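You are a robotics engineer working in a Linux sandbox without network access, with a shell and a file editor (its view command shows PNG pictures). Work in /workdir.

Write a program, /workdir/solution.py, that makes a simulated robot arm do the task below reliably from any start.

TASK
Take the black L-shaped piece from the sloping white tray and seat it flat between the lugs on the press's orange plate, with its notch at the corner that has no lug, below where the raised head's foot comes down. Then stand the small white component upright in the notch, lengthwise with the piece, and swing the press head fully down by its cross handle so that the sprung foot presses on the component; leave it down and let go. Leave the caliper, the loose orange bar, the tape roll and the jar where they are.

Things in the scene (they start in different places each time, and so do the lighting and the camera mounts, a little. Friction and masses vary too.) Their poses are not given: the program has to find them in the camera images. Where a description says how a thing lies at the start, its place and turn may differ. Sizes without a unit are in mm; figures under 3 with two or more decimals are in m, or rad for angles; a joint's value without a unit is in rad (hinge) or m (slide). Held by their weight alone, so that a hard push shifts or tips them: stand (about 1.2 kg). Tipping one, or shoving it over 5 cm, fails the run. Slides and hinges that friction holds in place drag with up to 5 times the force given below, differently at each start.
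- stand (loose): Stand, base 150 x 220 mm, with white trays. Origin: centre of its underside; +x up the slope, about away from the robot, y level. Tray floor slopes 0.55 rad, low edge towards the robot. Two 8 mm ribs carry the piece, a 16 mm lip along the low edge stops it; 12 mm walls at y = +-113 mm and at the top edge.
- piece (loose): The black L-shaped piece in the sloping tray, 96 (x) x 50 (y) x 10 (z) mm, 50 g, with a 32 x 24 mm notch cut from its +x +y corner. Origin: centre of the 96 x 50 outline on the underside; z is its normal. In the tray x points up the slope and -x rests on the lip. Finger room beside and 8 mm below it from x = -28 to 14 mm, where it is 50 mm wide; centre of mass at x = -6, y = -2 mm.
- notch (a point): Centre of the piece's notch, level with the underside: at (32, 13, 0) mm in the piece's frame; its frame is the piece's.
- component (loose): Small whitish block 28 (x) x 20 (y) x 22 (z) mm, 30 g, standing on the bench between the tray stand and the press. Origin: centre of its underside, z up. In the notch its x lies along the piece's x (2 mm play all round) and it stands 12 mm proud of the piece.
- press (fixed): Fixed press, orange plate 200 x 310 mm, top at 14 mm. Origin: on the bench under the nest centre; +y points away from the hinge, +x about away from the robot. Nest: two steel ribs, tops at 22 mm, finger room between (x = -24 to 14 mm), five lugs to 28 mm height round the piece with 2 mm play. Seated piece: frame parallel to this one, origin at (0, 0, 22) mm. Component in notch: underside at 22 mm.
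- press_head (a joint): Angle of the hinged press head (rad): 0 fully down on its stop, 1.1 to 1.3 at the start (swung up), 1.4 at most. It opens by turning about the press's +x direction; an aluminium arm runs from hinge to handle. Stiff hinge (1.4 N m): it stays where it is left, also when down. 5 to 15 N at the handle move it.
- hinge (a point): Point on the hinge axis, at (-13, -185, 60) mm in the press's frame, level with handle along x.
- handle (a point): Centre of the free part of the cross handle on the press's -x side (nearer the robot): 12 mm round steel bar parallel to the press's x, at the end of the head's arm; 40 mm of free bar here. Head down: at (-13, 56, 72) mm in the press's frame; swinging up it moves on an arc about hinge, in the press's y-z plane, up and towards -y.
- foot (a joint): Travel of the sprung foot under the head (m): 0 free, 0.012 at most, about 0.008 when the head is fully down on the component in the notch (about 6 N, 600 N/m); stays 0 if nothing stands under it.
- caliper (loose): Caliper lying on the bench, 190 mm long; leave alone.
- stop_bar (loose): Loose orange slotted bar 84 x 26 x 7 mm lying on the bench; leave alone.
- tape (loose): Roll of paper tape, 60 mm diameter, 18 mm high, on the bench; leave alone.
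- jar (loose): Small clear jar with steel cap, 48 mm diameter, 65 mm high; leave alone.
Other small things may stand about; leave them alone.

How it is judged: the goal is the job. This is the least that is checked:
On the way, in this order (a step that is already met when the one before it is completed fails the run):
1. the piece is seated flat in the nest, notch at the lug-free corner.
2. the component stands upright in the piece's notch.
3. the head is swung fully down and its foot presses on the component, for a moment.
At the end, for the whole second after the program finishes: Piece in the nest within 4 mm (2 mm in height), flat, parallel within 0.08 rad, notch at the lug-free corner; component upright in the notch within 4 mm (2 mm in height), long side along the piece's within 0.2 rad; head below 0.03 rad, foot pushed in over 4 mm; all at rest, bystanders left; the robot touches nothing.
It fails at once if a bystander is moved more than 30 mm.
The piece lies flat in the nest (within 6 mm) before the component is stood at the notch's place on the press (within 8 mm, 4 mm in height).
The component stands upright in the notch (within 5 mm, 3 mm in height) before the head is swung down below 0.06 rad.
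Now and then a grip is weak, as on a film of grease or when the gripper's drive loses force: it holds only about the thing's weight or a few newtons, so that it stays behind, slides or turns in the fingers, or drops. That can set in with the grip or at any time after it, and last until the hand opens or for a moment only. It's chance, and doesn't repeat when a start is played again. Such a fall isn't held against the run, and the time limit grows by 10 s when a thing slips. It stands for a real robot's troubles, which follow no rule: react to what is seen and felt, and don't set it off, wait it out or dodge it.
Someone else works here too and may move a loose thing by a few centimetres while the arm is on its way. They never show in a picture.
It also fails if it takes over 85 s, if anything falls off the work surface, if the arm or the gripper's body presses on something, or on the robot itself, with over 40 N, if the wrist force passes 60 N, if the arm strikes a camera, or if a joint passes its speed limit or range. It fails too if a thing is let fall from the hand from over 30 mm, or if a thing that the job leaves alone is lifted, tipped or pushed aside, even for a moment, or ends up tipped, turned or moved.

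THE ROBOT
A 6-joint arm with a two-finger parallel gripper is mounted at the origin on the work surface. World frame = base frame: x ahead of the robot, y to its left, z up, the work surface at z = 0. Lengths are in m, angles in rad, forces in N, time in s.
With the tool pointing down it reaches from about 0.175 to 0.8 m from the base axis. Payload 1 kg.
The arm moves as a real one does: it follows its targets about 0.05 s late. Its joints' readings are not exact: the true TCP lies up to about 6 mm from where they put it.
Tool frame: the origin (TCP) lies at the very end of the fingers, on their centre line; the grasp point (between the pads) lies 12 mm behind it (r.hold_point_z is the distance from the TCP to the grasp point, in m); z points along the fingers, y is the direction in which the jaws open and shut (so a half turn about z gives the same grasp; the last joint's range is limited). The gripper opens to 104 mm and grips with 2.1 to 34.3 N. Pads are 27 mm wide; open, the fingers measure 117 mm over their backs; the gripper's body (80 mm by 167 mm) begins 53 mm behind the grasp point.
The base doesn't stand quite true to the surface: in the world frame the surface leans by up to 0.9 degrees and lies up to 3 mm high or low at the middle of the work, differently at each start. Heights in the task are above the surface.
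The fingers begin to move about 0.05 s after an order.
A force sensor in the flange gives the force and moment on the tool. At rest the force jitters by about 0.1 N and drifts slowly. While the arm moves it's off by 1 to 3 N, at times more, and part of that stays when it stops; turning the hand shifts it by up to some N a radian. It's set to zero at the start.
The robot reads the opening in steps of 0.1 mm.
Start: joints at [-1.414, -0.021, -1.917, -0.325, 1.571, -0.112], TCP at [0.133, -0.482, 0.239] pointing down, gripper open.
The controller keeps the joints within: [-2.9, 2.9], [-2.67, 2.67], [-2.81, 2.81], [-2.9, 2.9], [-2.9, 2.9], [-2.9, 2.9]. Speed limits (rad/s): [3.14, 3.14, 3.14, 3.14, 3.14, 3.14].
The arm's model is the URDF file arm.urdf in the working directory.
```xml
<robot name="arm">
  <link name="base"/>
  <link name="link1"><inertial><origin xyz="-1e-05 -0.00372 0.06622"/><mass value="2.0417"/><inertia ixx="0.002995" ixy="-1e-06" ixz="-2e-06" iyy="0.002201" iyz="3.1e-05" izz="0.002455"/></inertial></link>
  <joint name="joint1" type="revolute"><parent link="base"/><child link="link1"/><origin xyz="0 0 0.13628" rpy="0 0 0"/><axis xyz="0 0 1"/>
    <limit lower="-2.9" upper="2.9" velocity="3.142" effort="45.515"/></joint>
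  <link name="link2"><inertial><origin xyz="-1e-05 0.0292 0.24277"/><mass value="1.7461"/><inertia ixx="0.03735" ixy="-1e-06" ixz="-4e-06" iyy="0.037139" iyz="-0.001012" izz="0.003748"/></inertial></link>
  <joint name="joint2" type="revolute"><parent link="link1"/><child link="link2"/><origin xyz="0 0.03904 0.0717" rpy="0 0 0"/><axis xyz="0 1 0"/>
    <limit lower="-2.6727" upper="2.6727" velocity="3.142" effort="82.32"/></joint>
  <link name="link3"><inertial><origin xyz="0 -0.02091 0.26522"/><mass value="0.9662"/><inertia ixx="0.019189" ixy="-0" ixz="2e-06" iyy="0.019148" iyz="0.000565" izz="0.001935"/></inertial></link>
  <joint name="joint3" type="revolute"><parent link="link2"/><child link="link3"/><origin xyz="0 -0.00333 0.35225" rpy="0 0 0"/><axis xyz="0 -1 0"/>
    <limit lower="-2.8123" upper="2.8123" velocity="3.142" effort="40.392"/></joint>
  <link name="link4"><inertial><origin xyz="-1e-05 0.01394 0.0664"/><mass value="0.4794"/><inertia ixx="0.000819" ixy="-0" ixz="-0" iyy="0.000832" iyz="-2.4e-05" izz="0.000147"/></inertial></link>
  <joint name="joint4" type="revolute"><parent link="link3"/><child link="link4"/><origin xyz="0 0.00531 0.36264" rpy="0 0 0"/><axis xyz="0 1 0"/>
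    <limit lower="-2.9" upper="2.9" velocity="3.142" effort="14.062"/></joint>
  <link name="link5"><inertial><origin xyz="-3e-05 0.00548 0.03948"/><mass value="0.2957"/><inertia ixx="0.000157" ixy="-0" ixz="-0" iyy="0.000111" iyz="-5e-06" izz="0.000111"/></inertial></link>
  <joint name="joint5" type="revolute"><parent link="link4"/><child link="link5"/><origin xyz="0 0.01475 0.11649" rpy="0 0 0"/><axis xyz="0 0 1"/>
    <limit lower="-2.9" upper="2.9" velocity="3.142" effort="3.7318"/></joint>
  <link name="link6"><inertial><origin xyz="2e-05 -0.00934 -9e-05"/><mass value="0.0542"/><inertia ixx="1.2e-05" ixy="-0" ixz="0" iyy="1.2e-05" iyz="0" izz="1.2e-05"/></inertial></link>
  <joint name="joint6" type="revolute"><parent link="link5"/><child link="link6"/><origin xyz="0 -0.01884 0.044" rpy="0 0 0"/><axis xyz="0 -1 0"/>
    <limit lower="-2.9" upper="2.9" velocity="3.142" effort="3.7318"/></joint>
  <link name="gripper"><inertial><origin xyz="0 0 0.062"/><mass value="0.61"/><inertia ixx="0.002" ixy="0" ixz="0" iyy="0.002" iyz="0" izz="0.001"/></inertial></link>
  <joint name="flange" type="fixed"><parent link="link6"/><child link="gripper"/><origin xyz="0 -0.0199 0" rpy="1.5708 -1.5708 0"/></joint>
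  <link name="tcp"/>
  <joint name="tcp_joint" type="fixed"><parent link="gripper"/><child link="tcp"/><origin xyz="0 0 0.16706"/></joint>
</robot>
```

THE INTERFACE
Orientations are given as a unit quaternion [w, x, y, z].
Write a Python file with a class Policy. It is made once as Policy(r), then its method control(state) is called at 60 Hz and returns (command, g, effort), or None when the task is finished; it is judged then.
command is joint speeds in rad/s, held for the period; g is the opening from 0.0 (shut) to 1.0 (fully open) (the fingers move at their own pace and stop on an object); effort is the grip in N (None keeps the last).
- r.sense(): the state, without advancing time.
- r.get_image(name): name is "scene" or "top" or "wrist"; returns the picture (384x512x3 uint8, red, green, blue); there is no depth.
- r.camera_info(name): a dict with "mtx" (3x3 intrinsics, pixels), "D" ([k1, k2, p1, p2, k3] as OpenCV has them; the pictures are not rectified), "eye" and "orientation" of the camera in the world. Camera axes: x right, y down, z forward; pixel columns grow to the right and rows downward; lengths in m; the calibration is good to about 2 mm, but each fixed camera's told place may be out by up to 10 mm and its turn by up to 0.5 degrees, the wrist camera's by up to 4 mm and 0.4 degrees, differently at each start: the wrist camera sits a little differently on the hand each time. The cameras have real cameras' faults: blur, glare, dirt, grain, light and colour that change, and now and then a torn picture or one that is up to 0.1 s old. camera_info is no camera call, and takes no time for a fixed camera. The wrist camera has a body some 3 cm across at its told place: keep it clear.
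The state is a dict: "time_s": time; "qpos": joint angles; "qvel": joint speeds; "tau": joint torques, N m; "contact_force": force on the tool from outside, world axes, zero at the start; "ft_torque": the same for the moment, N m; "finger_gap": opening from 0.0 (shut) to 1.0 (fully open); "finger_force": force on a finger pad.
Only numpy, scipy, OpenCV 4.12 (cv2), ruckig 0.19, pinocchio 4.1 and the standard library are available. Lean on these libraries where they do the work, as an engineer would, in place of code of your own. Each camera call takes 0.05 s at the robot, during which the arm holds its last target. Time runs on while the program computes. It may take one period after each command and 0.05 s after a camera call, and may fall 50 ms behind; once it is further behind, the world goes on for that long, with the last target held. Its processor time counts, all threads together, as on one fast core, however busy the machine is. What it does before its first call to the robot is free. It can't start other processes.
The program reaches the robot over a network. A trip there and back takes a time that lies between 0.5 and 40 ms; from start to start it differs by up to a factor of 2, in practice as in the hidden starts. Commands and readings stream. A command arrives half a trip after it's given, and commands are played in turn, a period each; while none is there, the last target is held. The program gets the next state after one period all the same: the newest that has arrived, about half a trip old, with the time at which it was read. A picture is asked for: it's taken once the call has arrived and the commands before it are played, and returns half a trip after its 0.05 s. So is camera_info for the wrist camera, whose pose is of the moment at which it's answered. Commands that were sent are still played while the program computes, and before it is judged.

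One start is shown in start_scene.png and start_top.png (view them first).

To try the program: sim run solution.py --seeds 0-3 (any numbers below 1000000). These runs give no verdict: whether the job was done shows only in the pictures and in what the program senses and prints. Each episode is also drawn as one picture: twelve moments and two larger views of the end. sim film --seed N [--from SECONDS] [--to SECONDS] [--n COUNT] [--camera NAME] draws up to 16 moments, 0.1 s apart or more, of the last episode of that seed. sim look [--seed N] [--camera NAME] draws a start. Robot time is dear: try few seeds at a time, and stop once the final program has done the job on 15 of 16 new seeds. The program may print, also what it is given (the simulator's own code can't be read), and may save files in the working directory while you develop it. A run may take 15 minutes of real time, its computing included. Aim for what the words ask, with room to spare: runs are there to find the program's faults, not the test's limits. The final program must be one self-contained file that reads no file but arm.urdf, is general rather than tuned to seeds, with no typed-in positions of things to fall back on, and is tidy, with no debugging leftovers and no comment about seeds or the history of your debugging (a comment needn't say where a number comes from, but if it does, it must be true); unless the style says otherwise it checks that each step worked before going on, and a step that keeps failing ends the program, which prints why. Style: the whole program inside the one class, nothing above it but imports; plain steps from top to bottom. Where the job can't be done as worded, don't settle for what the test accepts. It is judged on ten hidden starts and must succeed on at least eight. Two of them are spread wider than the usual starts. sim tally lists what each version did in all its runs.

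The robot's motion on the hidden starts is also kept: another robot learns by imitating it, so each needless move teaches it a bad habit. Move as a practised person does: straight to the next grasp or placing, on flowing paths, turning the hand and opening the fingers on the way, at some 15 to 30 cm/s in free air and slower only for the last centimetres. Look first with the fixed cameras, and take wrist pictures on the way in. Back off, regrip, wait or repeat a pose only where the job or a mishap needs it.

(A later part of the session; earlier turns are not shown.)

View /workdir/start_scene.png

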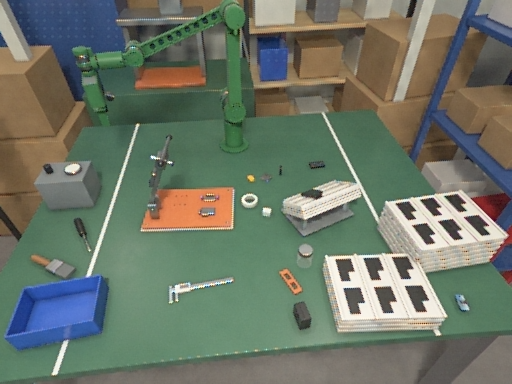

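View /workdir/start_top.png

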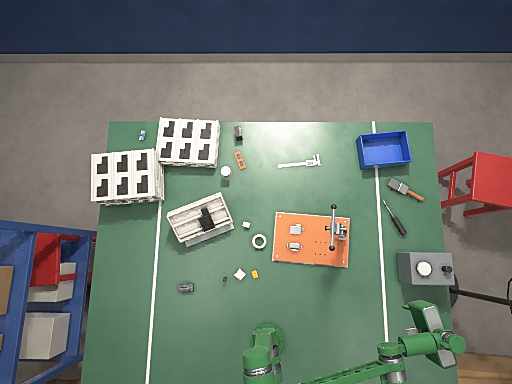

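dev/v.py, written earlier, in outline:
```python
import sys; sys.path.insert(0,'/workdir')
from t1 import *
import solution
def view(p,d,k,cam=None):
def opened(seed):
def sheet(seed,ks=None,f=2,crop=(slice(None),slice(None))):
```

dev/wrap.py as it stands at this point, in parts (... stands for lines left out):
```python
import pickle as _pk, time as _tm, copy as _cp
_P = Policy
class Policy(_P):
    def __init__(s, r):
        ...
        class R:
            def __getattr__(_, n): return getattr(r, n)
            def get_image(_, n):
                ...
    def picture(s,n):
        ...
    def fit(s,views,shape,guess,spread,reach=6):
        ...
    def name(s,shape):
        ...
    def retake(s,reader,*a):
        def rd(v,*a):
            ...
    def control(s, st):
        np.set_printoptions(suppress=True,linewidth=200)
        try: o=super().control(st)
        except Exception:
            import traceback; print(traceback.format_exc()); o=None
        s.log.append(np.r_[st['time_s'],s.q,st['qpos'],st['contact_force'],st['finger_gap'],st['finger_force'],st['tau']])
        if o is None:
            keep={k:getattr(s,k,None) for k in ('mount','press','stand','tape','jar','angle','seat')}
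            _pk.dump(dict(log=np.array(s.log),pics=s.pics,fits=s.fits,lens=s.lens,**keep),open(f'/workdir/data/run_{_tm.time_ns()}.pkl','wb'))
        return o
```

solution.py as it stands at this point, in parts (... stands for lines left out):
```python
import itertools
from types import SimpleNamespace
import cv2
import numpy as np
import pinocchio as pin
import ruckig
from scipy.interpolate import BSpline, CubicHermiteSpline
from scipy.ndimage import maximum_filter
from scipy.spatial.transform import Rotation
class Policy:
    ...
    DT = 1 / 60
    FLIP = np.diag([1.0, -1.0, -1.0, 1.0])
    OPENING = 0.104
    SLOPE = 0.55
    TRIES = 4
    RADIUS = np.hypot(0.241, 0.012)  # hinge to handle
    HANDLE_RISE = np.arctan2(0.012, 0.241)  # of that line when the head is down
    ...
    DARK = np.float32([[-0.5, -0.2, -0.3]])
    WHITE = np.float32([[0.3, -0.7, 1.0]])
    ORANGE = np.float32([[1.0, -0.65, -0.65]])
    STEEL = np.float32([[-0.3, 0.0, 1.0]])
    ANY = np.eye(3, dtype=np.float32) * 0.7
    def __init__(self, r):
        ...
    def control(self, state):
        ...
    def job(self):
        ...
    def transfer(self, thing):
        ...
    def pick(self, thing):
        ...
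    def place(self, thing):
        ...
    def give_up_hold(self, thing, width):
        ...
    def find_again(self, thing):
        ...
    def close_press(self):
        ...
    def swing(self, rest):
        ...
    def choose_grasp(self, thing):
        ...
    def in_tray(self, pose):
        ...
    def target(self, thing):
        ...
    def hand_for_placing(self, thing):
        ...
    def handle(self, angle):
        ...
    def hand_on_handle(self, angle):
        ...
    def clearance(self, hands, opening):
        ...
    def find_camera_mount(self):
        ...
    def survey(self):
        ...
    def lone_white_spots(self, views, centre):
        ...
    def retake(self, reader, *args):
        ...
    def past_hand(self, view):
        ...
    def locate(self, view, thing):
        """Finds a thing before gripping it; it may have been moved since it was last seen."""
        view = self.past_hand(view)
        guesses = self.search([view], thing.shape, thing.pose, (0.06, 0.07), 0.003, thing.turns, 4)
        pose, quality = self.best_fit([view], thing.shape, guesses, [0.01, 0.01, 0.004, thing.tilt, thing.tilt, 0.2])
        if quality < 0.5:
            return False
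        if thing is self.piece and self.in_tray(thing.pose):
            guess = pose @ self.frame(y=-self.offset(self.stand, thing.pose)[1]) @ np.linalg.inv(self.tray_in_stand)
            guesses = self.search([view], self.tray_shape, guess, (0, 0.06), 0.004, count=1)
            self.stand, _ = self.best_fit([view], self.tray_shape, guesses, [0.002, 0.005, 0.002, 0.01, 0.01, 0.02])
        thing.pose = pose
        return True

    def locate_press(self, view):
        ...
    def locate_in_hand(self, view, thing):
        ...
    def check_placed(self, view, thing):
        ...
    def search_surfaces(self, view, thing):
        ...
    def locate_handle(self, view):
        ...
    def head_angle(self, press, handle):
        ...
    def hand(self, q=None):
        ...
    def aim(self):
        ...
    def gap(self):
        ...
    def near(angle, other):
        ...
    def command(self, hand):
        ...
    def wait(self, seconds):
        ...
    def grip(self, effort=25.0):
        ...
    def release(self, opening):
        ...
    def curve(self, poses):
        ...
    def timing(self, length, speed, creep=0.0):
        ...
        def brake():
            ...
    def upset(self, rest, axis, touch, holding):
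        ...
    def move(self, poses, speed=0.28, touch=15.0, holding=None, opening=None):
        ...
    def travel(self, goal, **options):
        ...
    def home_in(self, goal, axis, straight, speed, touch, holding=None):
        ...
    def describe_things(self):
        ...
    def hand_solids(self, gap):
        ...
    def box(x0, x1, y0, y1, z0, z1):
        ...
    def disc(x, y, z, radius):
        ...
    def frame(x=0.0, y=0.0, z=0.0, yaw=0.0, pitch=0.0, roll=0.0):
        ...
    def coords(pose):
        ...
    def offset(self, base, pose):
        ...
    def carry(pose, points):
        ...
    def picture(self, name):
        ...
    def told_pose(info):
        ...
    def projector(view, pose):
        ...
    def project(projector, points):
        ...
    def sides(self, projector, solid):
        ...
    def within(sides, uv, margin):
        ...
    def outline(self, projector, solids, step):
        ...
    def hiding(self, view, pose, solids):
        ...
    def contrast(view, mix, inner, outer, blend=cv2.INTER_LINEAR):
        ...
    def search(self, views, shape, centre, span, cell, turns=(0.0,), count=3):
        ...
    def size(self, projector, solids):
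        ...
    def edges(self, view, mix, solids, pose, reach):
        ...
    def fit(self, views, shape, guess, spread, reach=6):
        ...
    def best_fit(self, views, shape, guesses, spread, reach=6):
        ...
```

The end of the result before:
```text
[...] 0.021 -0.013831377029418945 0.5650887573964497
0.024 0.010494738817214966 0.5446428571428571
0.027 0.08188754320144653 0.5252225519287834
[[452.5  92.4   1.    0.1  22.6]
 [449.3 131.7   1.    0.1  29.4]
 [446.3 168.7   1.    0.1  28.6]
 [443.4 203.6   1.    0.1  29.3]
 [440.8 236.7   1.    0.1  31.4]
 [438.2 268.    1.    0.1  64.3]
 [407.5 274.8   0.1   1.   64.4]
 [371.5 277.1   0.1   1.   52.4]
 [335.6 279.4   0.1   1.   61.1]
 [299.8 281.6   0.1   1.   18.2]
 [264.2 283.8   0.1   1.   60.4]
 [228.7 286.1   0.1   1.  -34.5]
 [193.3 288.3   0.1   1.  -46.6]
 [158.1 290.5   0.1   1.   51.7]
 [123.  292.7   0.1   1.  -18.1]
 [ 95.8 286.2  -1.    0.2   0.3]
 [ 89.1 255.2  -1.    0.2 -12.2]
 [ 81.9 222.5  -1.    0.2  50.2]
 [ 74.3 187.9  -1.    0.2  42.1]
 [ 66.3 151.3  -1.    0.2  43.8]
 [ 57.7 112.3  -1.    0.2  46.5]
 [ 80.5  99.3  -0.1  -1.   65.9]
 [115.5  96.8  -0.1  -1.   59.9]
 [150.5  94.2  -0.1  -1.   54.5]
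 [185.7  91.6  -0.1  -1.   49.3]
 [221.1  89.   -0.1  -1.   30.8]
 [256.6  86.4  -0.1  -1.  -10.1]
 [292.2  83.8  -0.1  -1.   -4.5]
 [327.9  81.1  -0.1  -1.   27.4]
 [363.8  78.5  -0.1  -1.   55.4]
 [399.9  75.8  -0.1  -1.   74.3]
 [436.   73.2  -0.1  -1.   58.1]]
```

```bash
cd /workdir; sed -i 's/self.tray_shape, guess, (0, 0.06), 0.004, count=1)/self.tray_shape, guess, (0.004, 0.06), 0.002, count=2)/' solution.py; dev/go.sh 0 3
```

```text
seed 0: ran (25.09 s, 0.09 s of it while the program computed)
  peaks (forces smoothed over 0.04 s; joint_speed as a share of its limit): {'wrist_N': 29.15, 'joint_speed': 0.46}
  printed:
    [4.4] #3 locate True piece:0.97 tray_shape:0.75 moved [ -1.   4.   4. -89.  -1.   3.] cpu 0.15
    [8.4] #4 locate_in_hand True piece:0.77 press_shape:0.77 held [ 3.5 -0.2  1.7  0.3 -0.8 -3.4] cpu 0.14
    [10.0] #5 check_placed True piece:0.69 press_shape:0.74 off [  0.3   0.6  -0.1 -15.1   2.2   4.3] cpu 0.11
    [11.7] #6 locate True block:0.86 moved [ -0.  -5.   0. 403.  -1.  -2.] cpu 0.21
    [14.5] #7 locate_in_hand True block:0.84 press_shape:0.66 held [   0.    -0.   -12.1 3135.7   -1.3   -0.5] cpu 0.12
    [16.1] #8 check_placed True block:0.78 press_shape:0.76 off [    0.3     0.3    -2.5 -3137.      6.6    14. ] cpu 0.12
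    [18.6] #9 locate_handle True handle_shape:0.77 angle 1.274->1.268 err [ 3.1 -0.4 -0.1] cpu 0.06
    [23.8] #10 locate_handle True handle_shape:0.98 angle 0.000->-0.003 err [-0.1  0.4  0. ] cpu 0.05
    Done: piece seated, component in the notch, head down.
seed 1: ran (27.79 s, 0.14 s of it while the program computed)
  peaks (forces smoothed over 0.04 s; joint_speed as a share of its limit): {'wrist_N': 27.2, 'joint_speed': 0.52}
  printed:
    [4.3] #3 locate True piece:0.98 tray_shape:0.80 moved [ -7.   1.  -4. -14.  -1.   1.] cpu 0.13
    [7.6] #4 locate_in_hand True piece:0.61 press_shape:0.91 held [ 3.8  0.1  3.1 -3.9 -0.4 -0.4] cpu 0.11
    [9.2] #5 check_placed True piece:0.54 press_shape:0.87 off [ 1.3 -0.7  1.6  6.6  7.8  3.9] cpu 0.14
    [11.2] #6 locate True block:0.96 moved [  -3.    5.   -3. 2719.    2.    0.] cpu 0.23
    [16.1] #7 locate_in_hand True block:0.67 press_shape:0.80 held [   5.9    0.4  -14.1   -8.1 -252.8    0.5] cpu 0.11
    component: it touched down too high
    [17.7] #8 locate_in_hand True block:0.65 press_shape:0.75 held [   5.7    0.5  -14.6   -8.7 -252.8    0. ] cpu 0.12
    [19.3] #9 check_placed True block:0.78 press_shape:0.92 off [ 0.1 -1.2 -3.2 24.3 -2.8 -0.3] cpu 0.15
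    [21.6] #10 locate_handle True handle_shape:0.88 angle 1.126->1.131 err [ 2.3 -0.5 -1.1] cpu 0.07
    [26.5] #11 locate_handle True handle_shape:0.93 angle 0.000->0.002 err [-1.   0.1  0. ] cpu 0.06
    Done: piece seated, component in the notch, head down.
seed 2: ran (24.88 s, 0.09 s of it while the program computed)
  peaks (forces smoothed over 0.04 s; joint_speed as a share of its limit): {'wrist_N': 28.46, 'joint_speed': 0.29}; upsets: ['component was moved 19 mm at 6.6 s']
  printed:
    [4.3] #3 locate True piece:0.99 moved [-18.   2.  -1.  -3.  -2.   2.] cpu 0.09
    [8.1] #4 locate_in_hand True piece:0.83 press_shape:0.93 held [ 5.2 -0.3  4.5  0.5  2.4  2. ] cpu 0.11
    [9.7] #5 check_placed True piece:0.65 press_shape:0.91 off [ 1.7 -1.5  2.2 -2.1  8.4  4.2] cpu 0.10
    [11.4] #6 locate True block:0.84 moved [  5. -11.  -4. 124.   2.   1.] cpu 0.20
    [14.4] #7 locate_in_hand True block:0.82 press_shape:0.71 held [  0.8  -0.2 -12.7  -3.4   1.4   0.1] cpu 0.11
    [16.0] #8 check_placed True block:0.87 press_shape:0.88 off [-0.4  0.8 -1.5 -4.5 10.2  6.8] cpu 0.11
    [18.4] #9 locate_handle True handle_shape:0.79 angle 1.299->1.319 err [ 3.2 -0.5 -3. ] cpu 0.06
    [23.6] #10 locate_handle True handle_shape:0.87 angle 0.000->0.012 err [-0.  -0.7 -0. ] cpu 0.06
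    Done: piece seated, component in the notch, head down.
seed 3: ran (31.94 s, 0.2 s of it while the program computed)
  peaks (forces smoothed over 0.04 s; joint_speed as a share of its limit): {'wrist_N': 30.05, 'joint_speed': 0.29}; upsets: ['component was moved 25 mm at 2.6 s']
  printed:
    [4.4] #3 locate True piece:0.86 tray_shape:0.64 moved [-10.  12.  -5. -22.  -3.   0.] cpu 0.15
    [8.3] #4 locate_in_hand True piece:0.84 press_shape:0.94 held [ 10.   -0.2   6.8   0.7 -87.6   7.2] cpu 0.33
    [10.0] #5 check_placed False piece:0.50 press_shape:0.85 off [ 2.  -1.5  5.5 12.5  8.8 17.2] cpu 0.11
    [10.2] #6 check_placed False piece:0.51 press_shape:0.86 off [ 0.6 -1.2  3.4  2.6 -3.6 -1.5] cpu 0.11
    piece: it does not lie in its place
    [11.3] #7 locate True piece:0.58 moved [ 2.  0.  2.  3.  2. -0.] cpu 0.12
    [13.5] #8 locate_in_hand True piece:0.80 press_shape:0.96 held [ 3.2 -0.5 -4.  -3.2 -0.7 -2.3] cpu 0.11
    piece: it touched down too high
    [15.4] #9 locate_in_hand True piece:0.62 press_shape:0.94 held [ 1.7 -0.4 -5.3 -8.  -3.2 -4.3] cpu 0.10
    [16.8] #10 check_placed True piece:0.63 press_shape:0.96 off [ 1.6 -0.7  2.1  0.9 -4.3 -3.7] cpu 0.11
    [18.5] #11 locate True block:0.91 moved [  -11.    34.    -4. -3042.    -1.    -1.] cpu 0.25
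    [21.7] #12 locate_in_hand True block:0.84 press_shape:0.79 held [   -0.5    -0.2   -12.6 -3141.3    -1.4    -0.8] cpu 0.12
    [23.4] #13 check_placed True block:0.93 press_shape:0.90 off [    0.      0.     -0.1 -3141.3   -12.1    -5.2] cpu 0.11
    [25.7] #14 locate_handle True handle_shape:0.90 angle 1.150->1.172 err [ 3.1 -0.4 -2.3] cpu 0.06
    [30.6] #15 locate_handle True handle_shape:0.93 angle 0.000->0.008 err [-0.3 -0.6 -0. ] cpu 0.07
    Done: piece seated, component in the notch, head down.
seed 0 drawn, picture: /workdir/pics/film_30_0.png
seed 1 drawn, picture: /workdir/pics/film_30_1.png
seed 2 drawn, picture: /workdir/pics/film_30_2.png
seed 3 drawn, picture: /workdir/pics/film_30_3.png
4 run
```

```bash
cd /workdir; python - <<'E'
s=open('dev/wrap.py').read()
s=s.replace("            _pk.dump(","            tag=_tm.time_ns(); print('TAG',tag)\n            _pk.dump(").replace("run_{_tm.time_ns()}","run_{tag}")
open('dev/wrap.py','w').write(s)
import pickle,os
D={i:pickle.load(open(f'data/r{i}.pkl','rb')) for i in range(4)}
for i,d in D.items(): print(i,d['log'][-1,0])
for i,d in D.items():
    k=min(range(4),key=lambda k:abs([25.09,27.79,24.88,31.94][k]-1.3-d['log'][-1,0])); print(i,k); pickle.dump(d,open(f'data/r{k}.pkl','wb'))
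E
cat > dev/go.sh <<'E'
#!/bin/bash
cd /workdir; cat solution.py dev/wrap.py $EXTRA > dev/dbg.py; rm -f data/run_*.pkl
sim run dev/dbg.py --seeds $1 > dev/out.txt
awk '/^seed .*: /{s=$2; sub(":","",s)} /TAG/{system("mv data/run_"$2".pkl data/r"s".pkl"); next} !/printed:/{print}' dev/out.txt | tee -a dev/all.txt
E
cd dev; python -c "
from v import *
c=(slice(120,720),slice(100,800))
save('a',grid(sheet(2,[4,5],2,c)+sheet(1,[5,7,9],2,c)+sheet(3,[3,4,5,10],2,c),3))"
```

View /workdir/dev/a.png

```text
0 23.6917
1 23.4917
2 26.4167
3 30.5417
0 0
1 2
2 1
3 3
```

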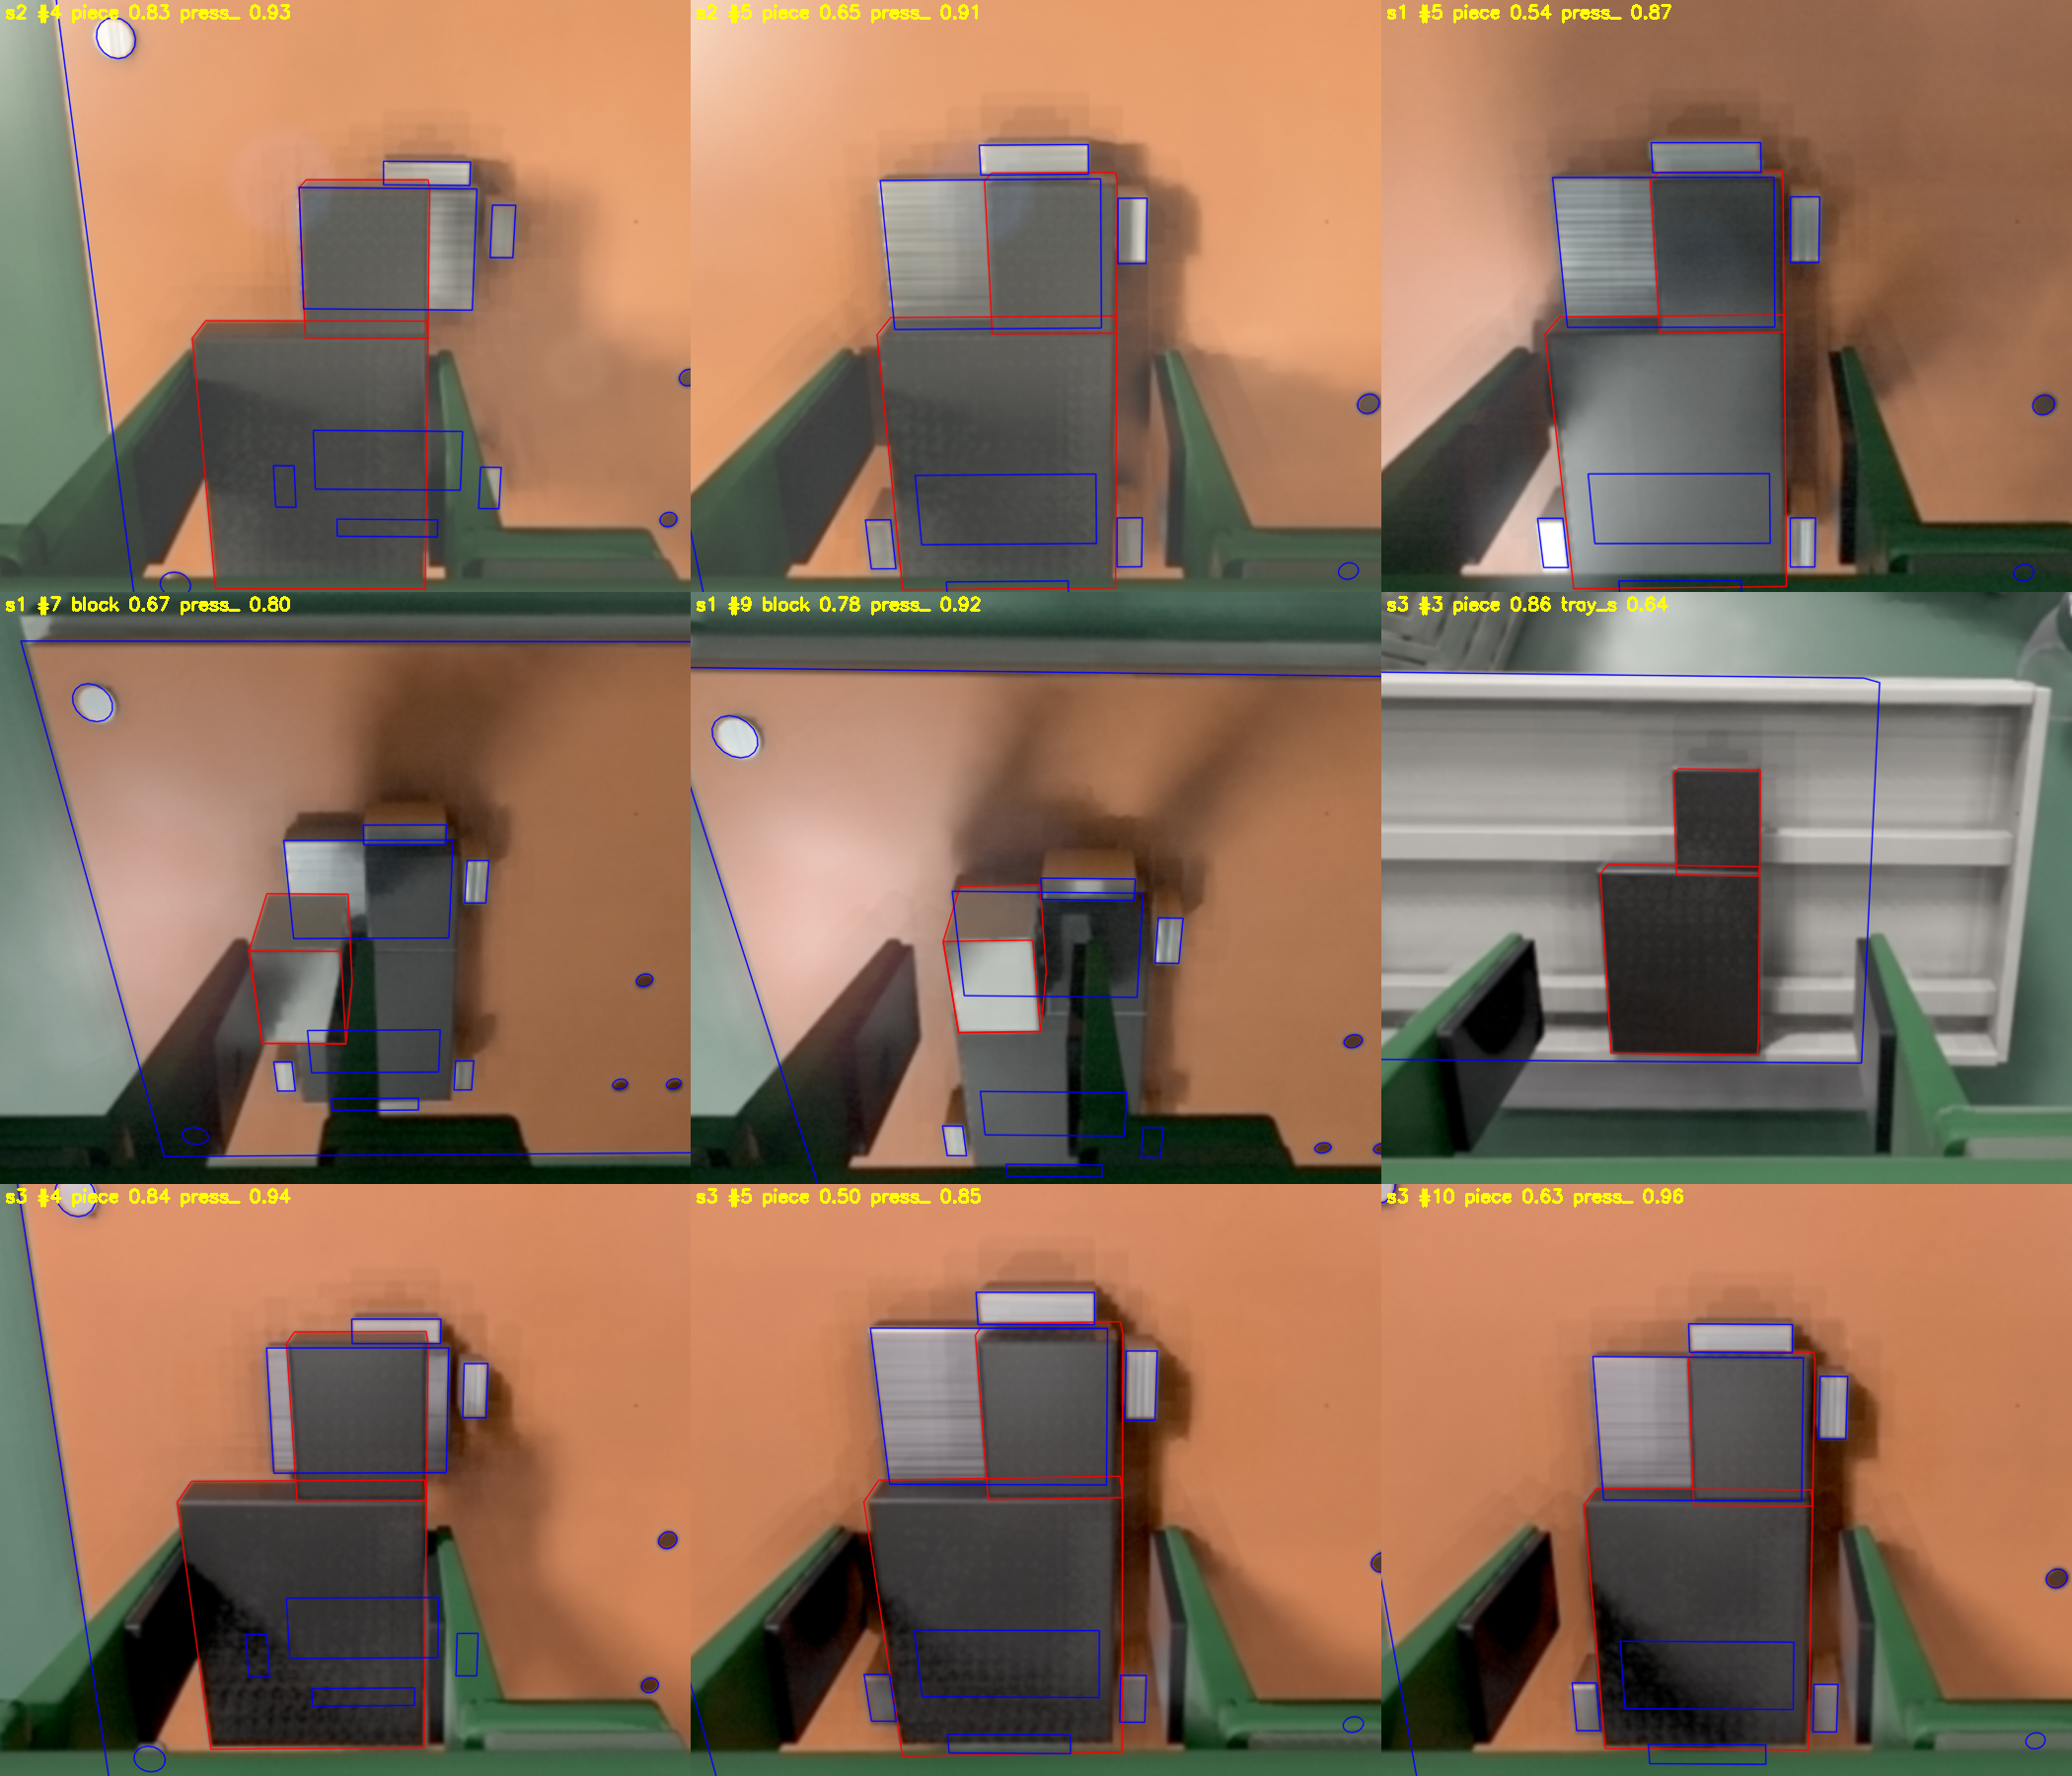

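```bash
cd /workdir/dev; python -c "
from v import *
trace(3,'b',4,11)
ims=[]
for s in (0,1,2,3,7):
    p,d=opened(s); v=view(p,d,3); f=max([f for f in d['fits'] if f['k']==3 and f['name']=='piece'],key=lambda f:f['q'])
    im=draw(p,v,[(p.piece.shape,f['pose'])],5,.7); u=p.project(p.projector(v,f['pose']),np.array([0.0,0,.01]))*5
    ims.append(cv2.getRectSubPix(im,(470,1000),tuple(map(float,u-[0,60]))))
save('a',np.hstack(ims))"
```

View /workdir/dev/a.png

View /workdir/dev/b.png

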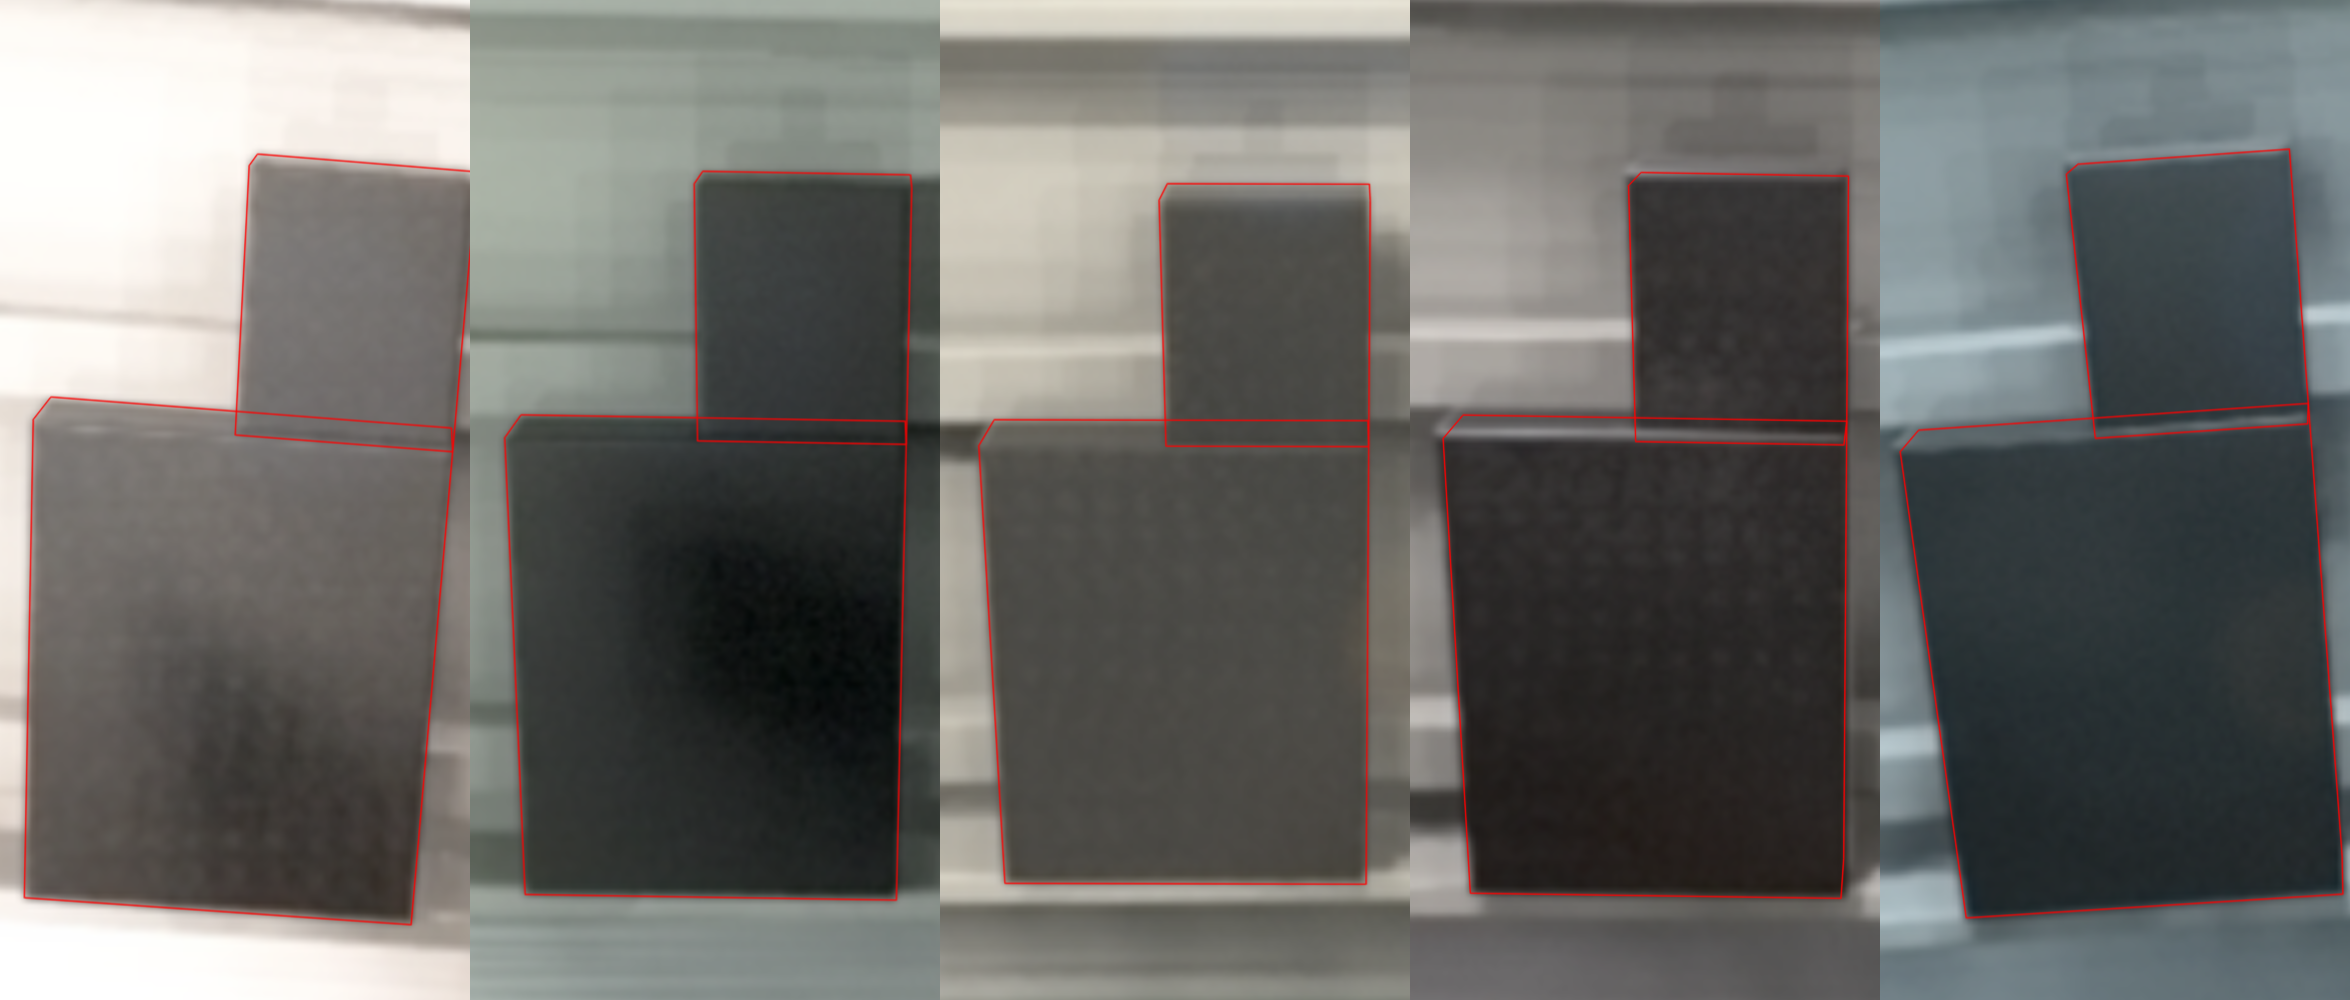

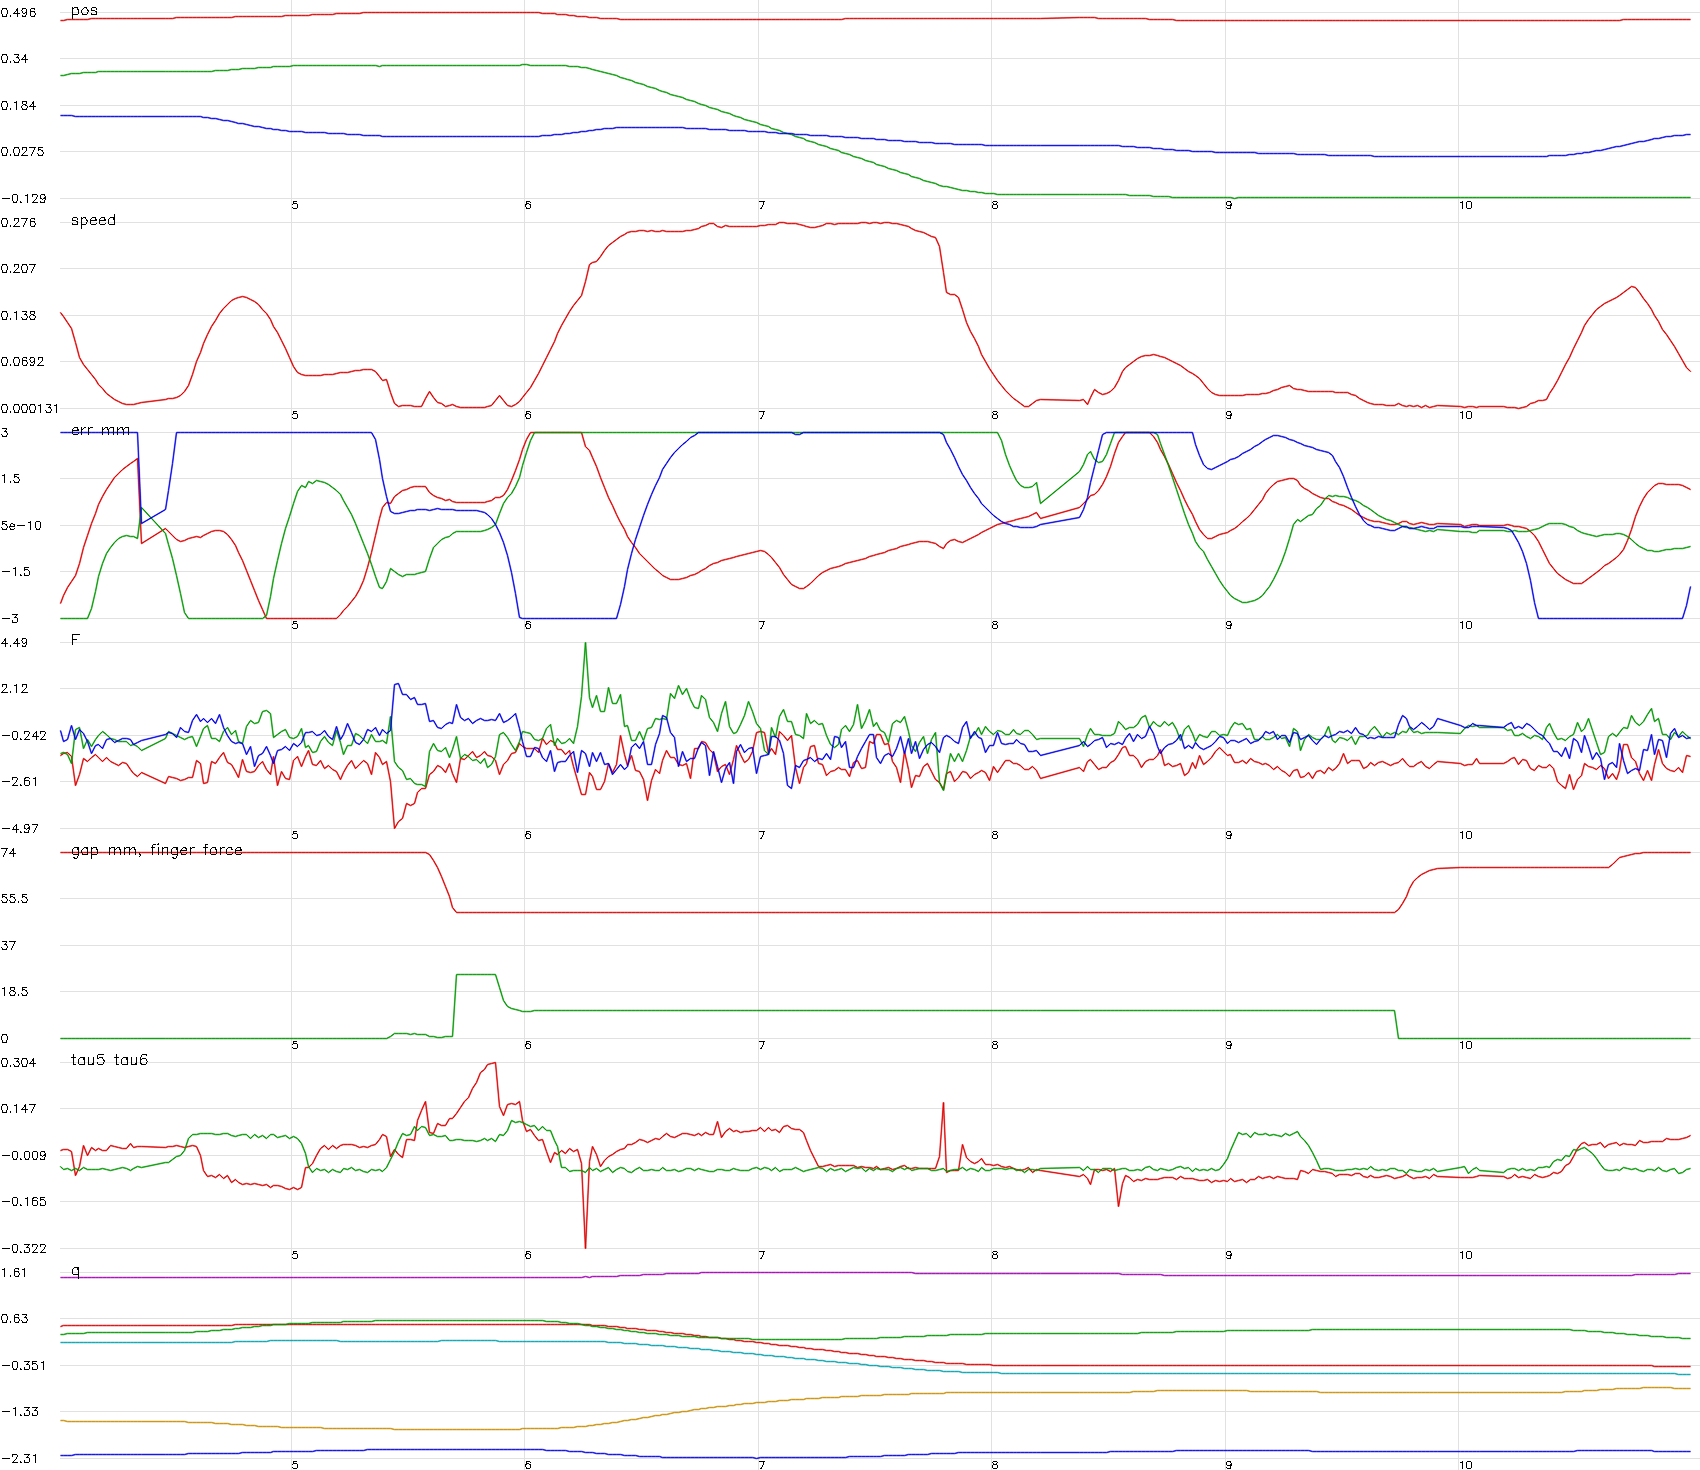

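```bash
cd /workdir/dev; cat > a4.py <<'E'
from v import *
ims=[]
def run(p,v,piece,tag):
    L=lambda *a:[np.array(l)/1000 for l in a]
    sides=L([(70,116,4),(-50,116,4)],[(-50,-116,4),(70,-116,4)])
    top=L([(74,-110,4),(74,110,4)]); lip=L([(-54,110,8),(-54,-110,8)])
    for rev in (1,-1):
        S=[l[::rev] for l in sides]; sh=[(p.WHITE,S+[l[::rev] for l in top])]
        g=p.search([v],[(p.WHITE,S)],piece,(0,.075),.002,count=3)
        T,q=p.best_fit([v],sh,g,[.003,.005,.004,.005,.005,.03],6)
        if rev==1 or q>q0: T0,q0,r0=T,q,rev
    T=T0; sh=[(p.WHITE,[l[::r0] for l in sides+top])]
    out=[]
    for mix,ls in ((p.WHITE,sh[0][1][:1]),(p.WHITE,sh[0][1][1:2]),(p.WHITE,sh[0][1][2:]),(p.ANY,lip)):
        e=p.edges(v,mix,ls,T,3); out.append(np.median(e[0]).round(2) if len(e[0]) else None)
    y=p.offset(T,piece)[1]; P2,q2=p.fit([v],p.piece.shape,T@p.frame(y=y),[.002,.003,.0003,.002,.002,.03])
    print(tag,r0,round(q0,2),(p.offset(T,piece)*1000).round(1),(p.offset(T,P2)*1000).round(1),round(q2,2),np.array(out),p.coords(T)[[2,4,5]])
    ims.append(draw(p,v,[(sh+[(0,lip)],T),(p.piece.shape,P2)],2)[100:700])
for s in (0,1,2,3,7):
    p,d=opened(s); v=p.past_hand(view(p,d,3)); f=max([f for f in d['fits'] if f['k']==3 and f['name']=='piece'],key=lambda f:f['q'])
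    run(p,v,f['pose'],s)
save('a',grid(ims[:4],2))
print('nest')
for s,k in ((0,5),(1,5),(2,5),(3,5),(3,6),(3,10),(7,5),(7,6),(7,11)):
    p,d=opened(s); v=p.past_hand(view(p,d,k)); p.press=[f for f in d['fits'] if f['k']==k and f['name']=='press_shape'][0]['pose']
    lugs=[l+np.sign(l-l.mean(0))*[.003,.003,0] for l in p.press_shape[1][1][2:7]]
    h=p.hiding(v,p.press,lugs); o=[]
    for mix in (p.DARK,np.float32([[-1,0,0]]),p.ANY):
        T,q=p.fit([h],[(mix,p.piece.shape[0][1])],p.press@p.frame(z=.022),[.003,.003,.002,.01,.01,.05],4); o+=[(p.offset(p.press,T)*1000)[:4].round(1),round(q,2)]
    print(s,k,*o)
E
python a4.py
```

View /workdir/dev/a.png

```text
0 -1 0.94 [ 0.6 31.9  0.5 -2.   0.4  0. ] [ 0.4 32.   0.1 -2.2 -0.   0.3] 0.97 [-0.01 -0.02 -0.    2.16] [ 0.0951 -0.5518  0.0067]
1 -1 0.99 [ 0.8 -6.6  1.  -2.  -6.9 -0.2] [ 0.5 -6.5  0.  -2.   0.   0.2] 0.98 [0.04 0.02 0.01 2.66] [ 0.0907 -0.5436  0.0083]
2 -1 0.89 [-1.6 17.1  0.7 -1.1  2.2 -0.5] [-1.9 17.2  0.1 -1.6  0.2  0.3] 0.99 [ 0.03  0.01 -0.03 -0.37] [ 0.0934 -0.554   0.0043]
3 1 0.61 [  0.6 -62.5  -0.   -4.5   0.   -0. ] [  0.7 -62.5   0.   -4.2  -0.1   0.1] 0.84 [None np.float64(-1.15) np.float64(0.0) np.float64(2.65)] [ 0.084  -0.553   0.0108]
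7 -1 0.99 [-0.4 29.8 -2.7 -3.1  5.2 -0. ] [ 1.  29.4  0.  -1.   0.1  0.3] 0.88 [-0.01 -0.02 -0.01  3.5 ] [ 0.0939 -0.5566  0.0077]
nest
0 5 [  1.7   0.5  22.2 -13.7] 0.84 [  1.7   0.5  22.2 -13.5] 0.85 [  1.    0.9  20.8 -25.9] 0.76
1 5 [ 0.9 -0.6 23.   3. ] 0.54 [ 1.2 -0.8 23.5  6. ] 0.64 [-0.3  0.2 19.1  7.6] 0.93
2 5 [ 0.6 -1.3 22.8 -9. ] 0.71 [ 0.6 -1.3 22.8 -9. ] 0.82 [  0.   -0.6  21.  -13.4] 0.86
3 5 [-0.4 -0.3 23.  -1.4] 0.55 [-0.4 -0.4 23.1 -1.8] 0.67 [-1.2  0.4 21.4 -4.2] 0.95
3 6 [-0.4 -0.3 23.  -1.2] 0.54 [-0.4 -0.4 23.  -1.7] 0.65 [-1.1  0.4 21.4 -4.6] 0.97
3 10 [ 1.6 -0.2 23.3  1.6] 0.64 [ 1.8 -0.4 23.7  2.7] 0.74 [ 1.   0.5 21.3 -5. ] 0.95
7 5 [ 3.4 -1.6 24.5 14.4] 0.47 [ 3.5 -1.7 24.8 13.9] 0.55 [-1.3 -1.8 25.3 14.7] 0.79
7 6 [ 3.4 -1.6 24.2 15.3] 0.45 [ 3.6 -1.8 24.9 14.1] 0.54 [-0.9 -1.3 23.5  7. ] 0.79
7 11 [ 1.9 -2.  24.  -8.5] 0.54 [ 2.  -2.2 24.5 -9.6] 0.67 [ 0.9 -1.3 20.3 -6. ] 0.81
```

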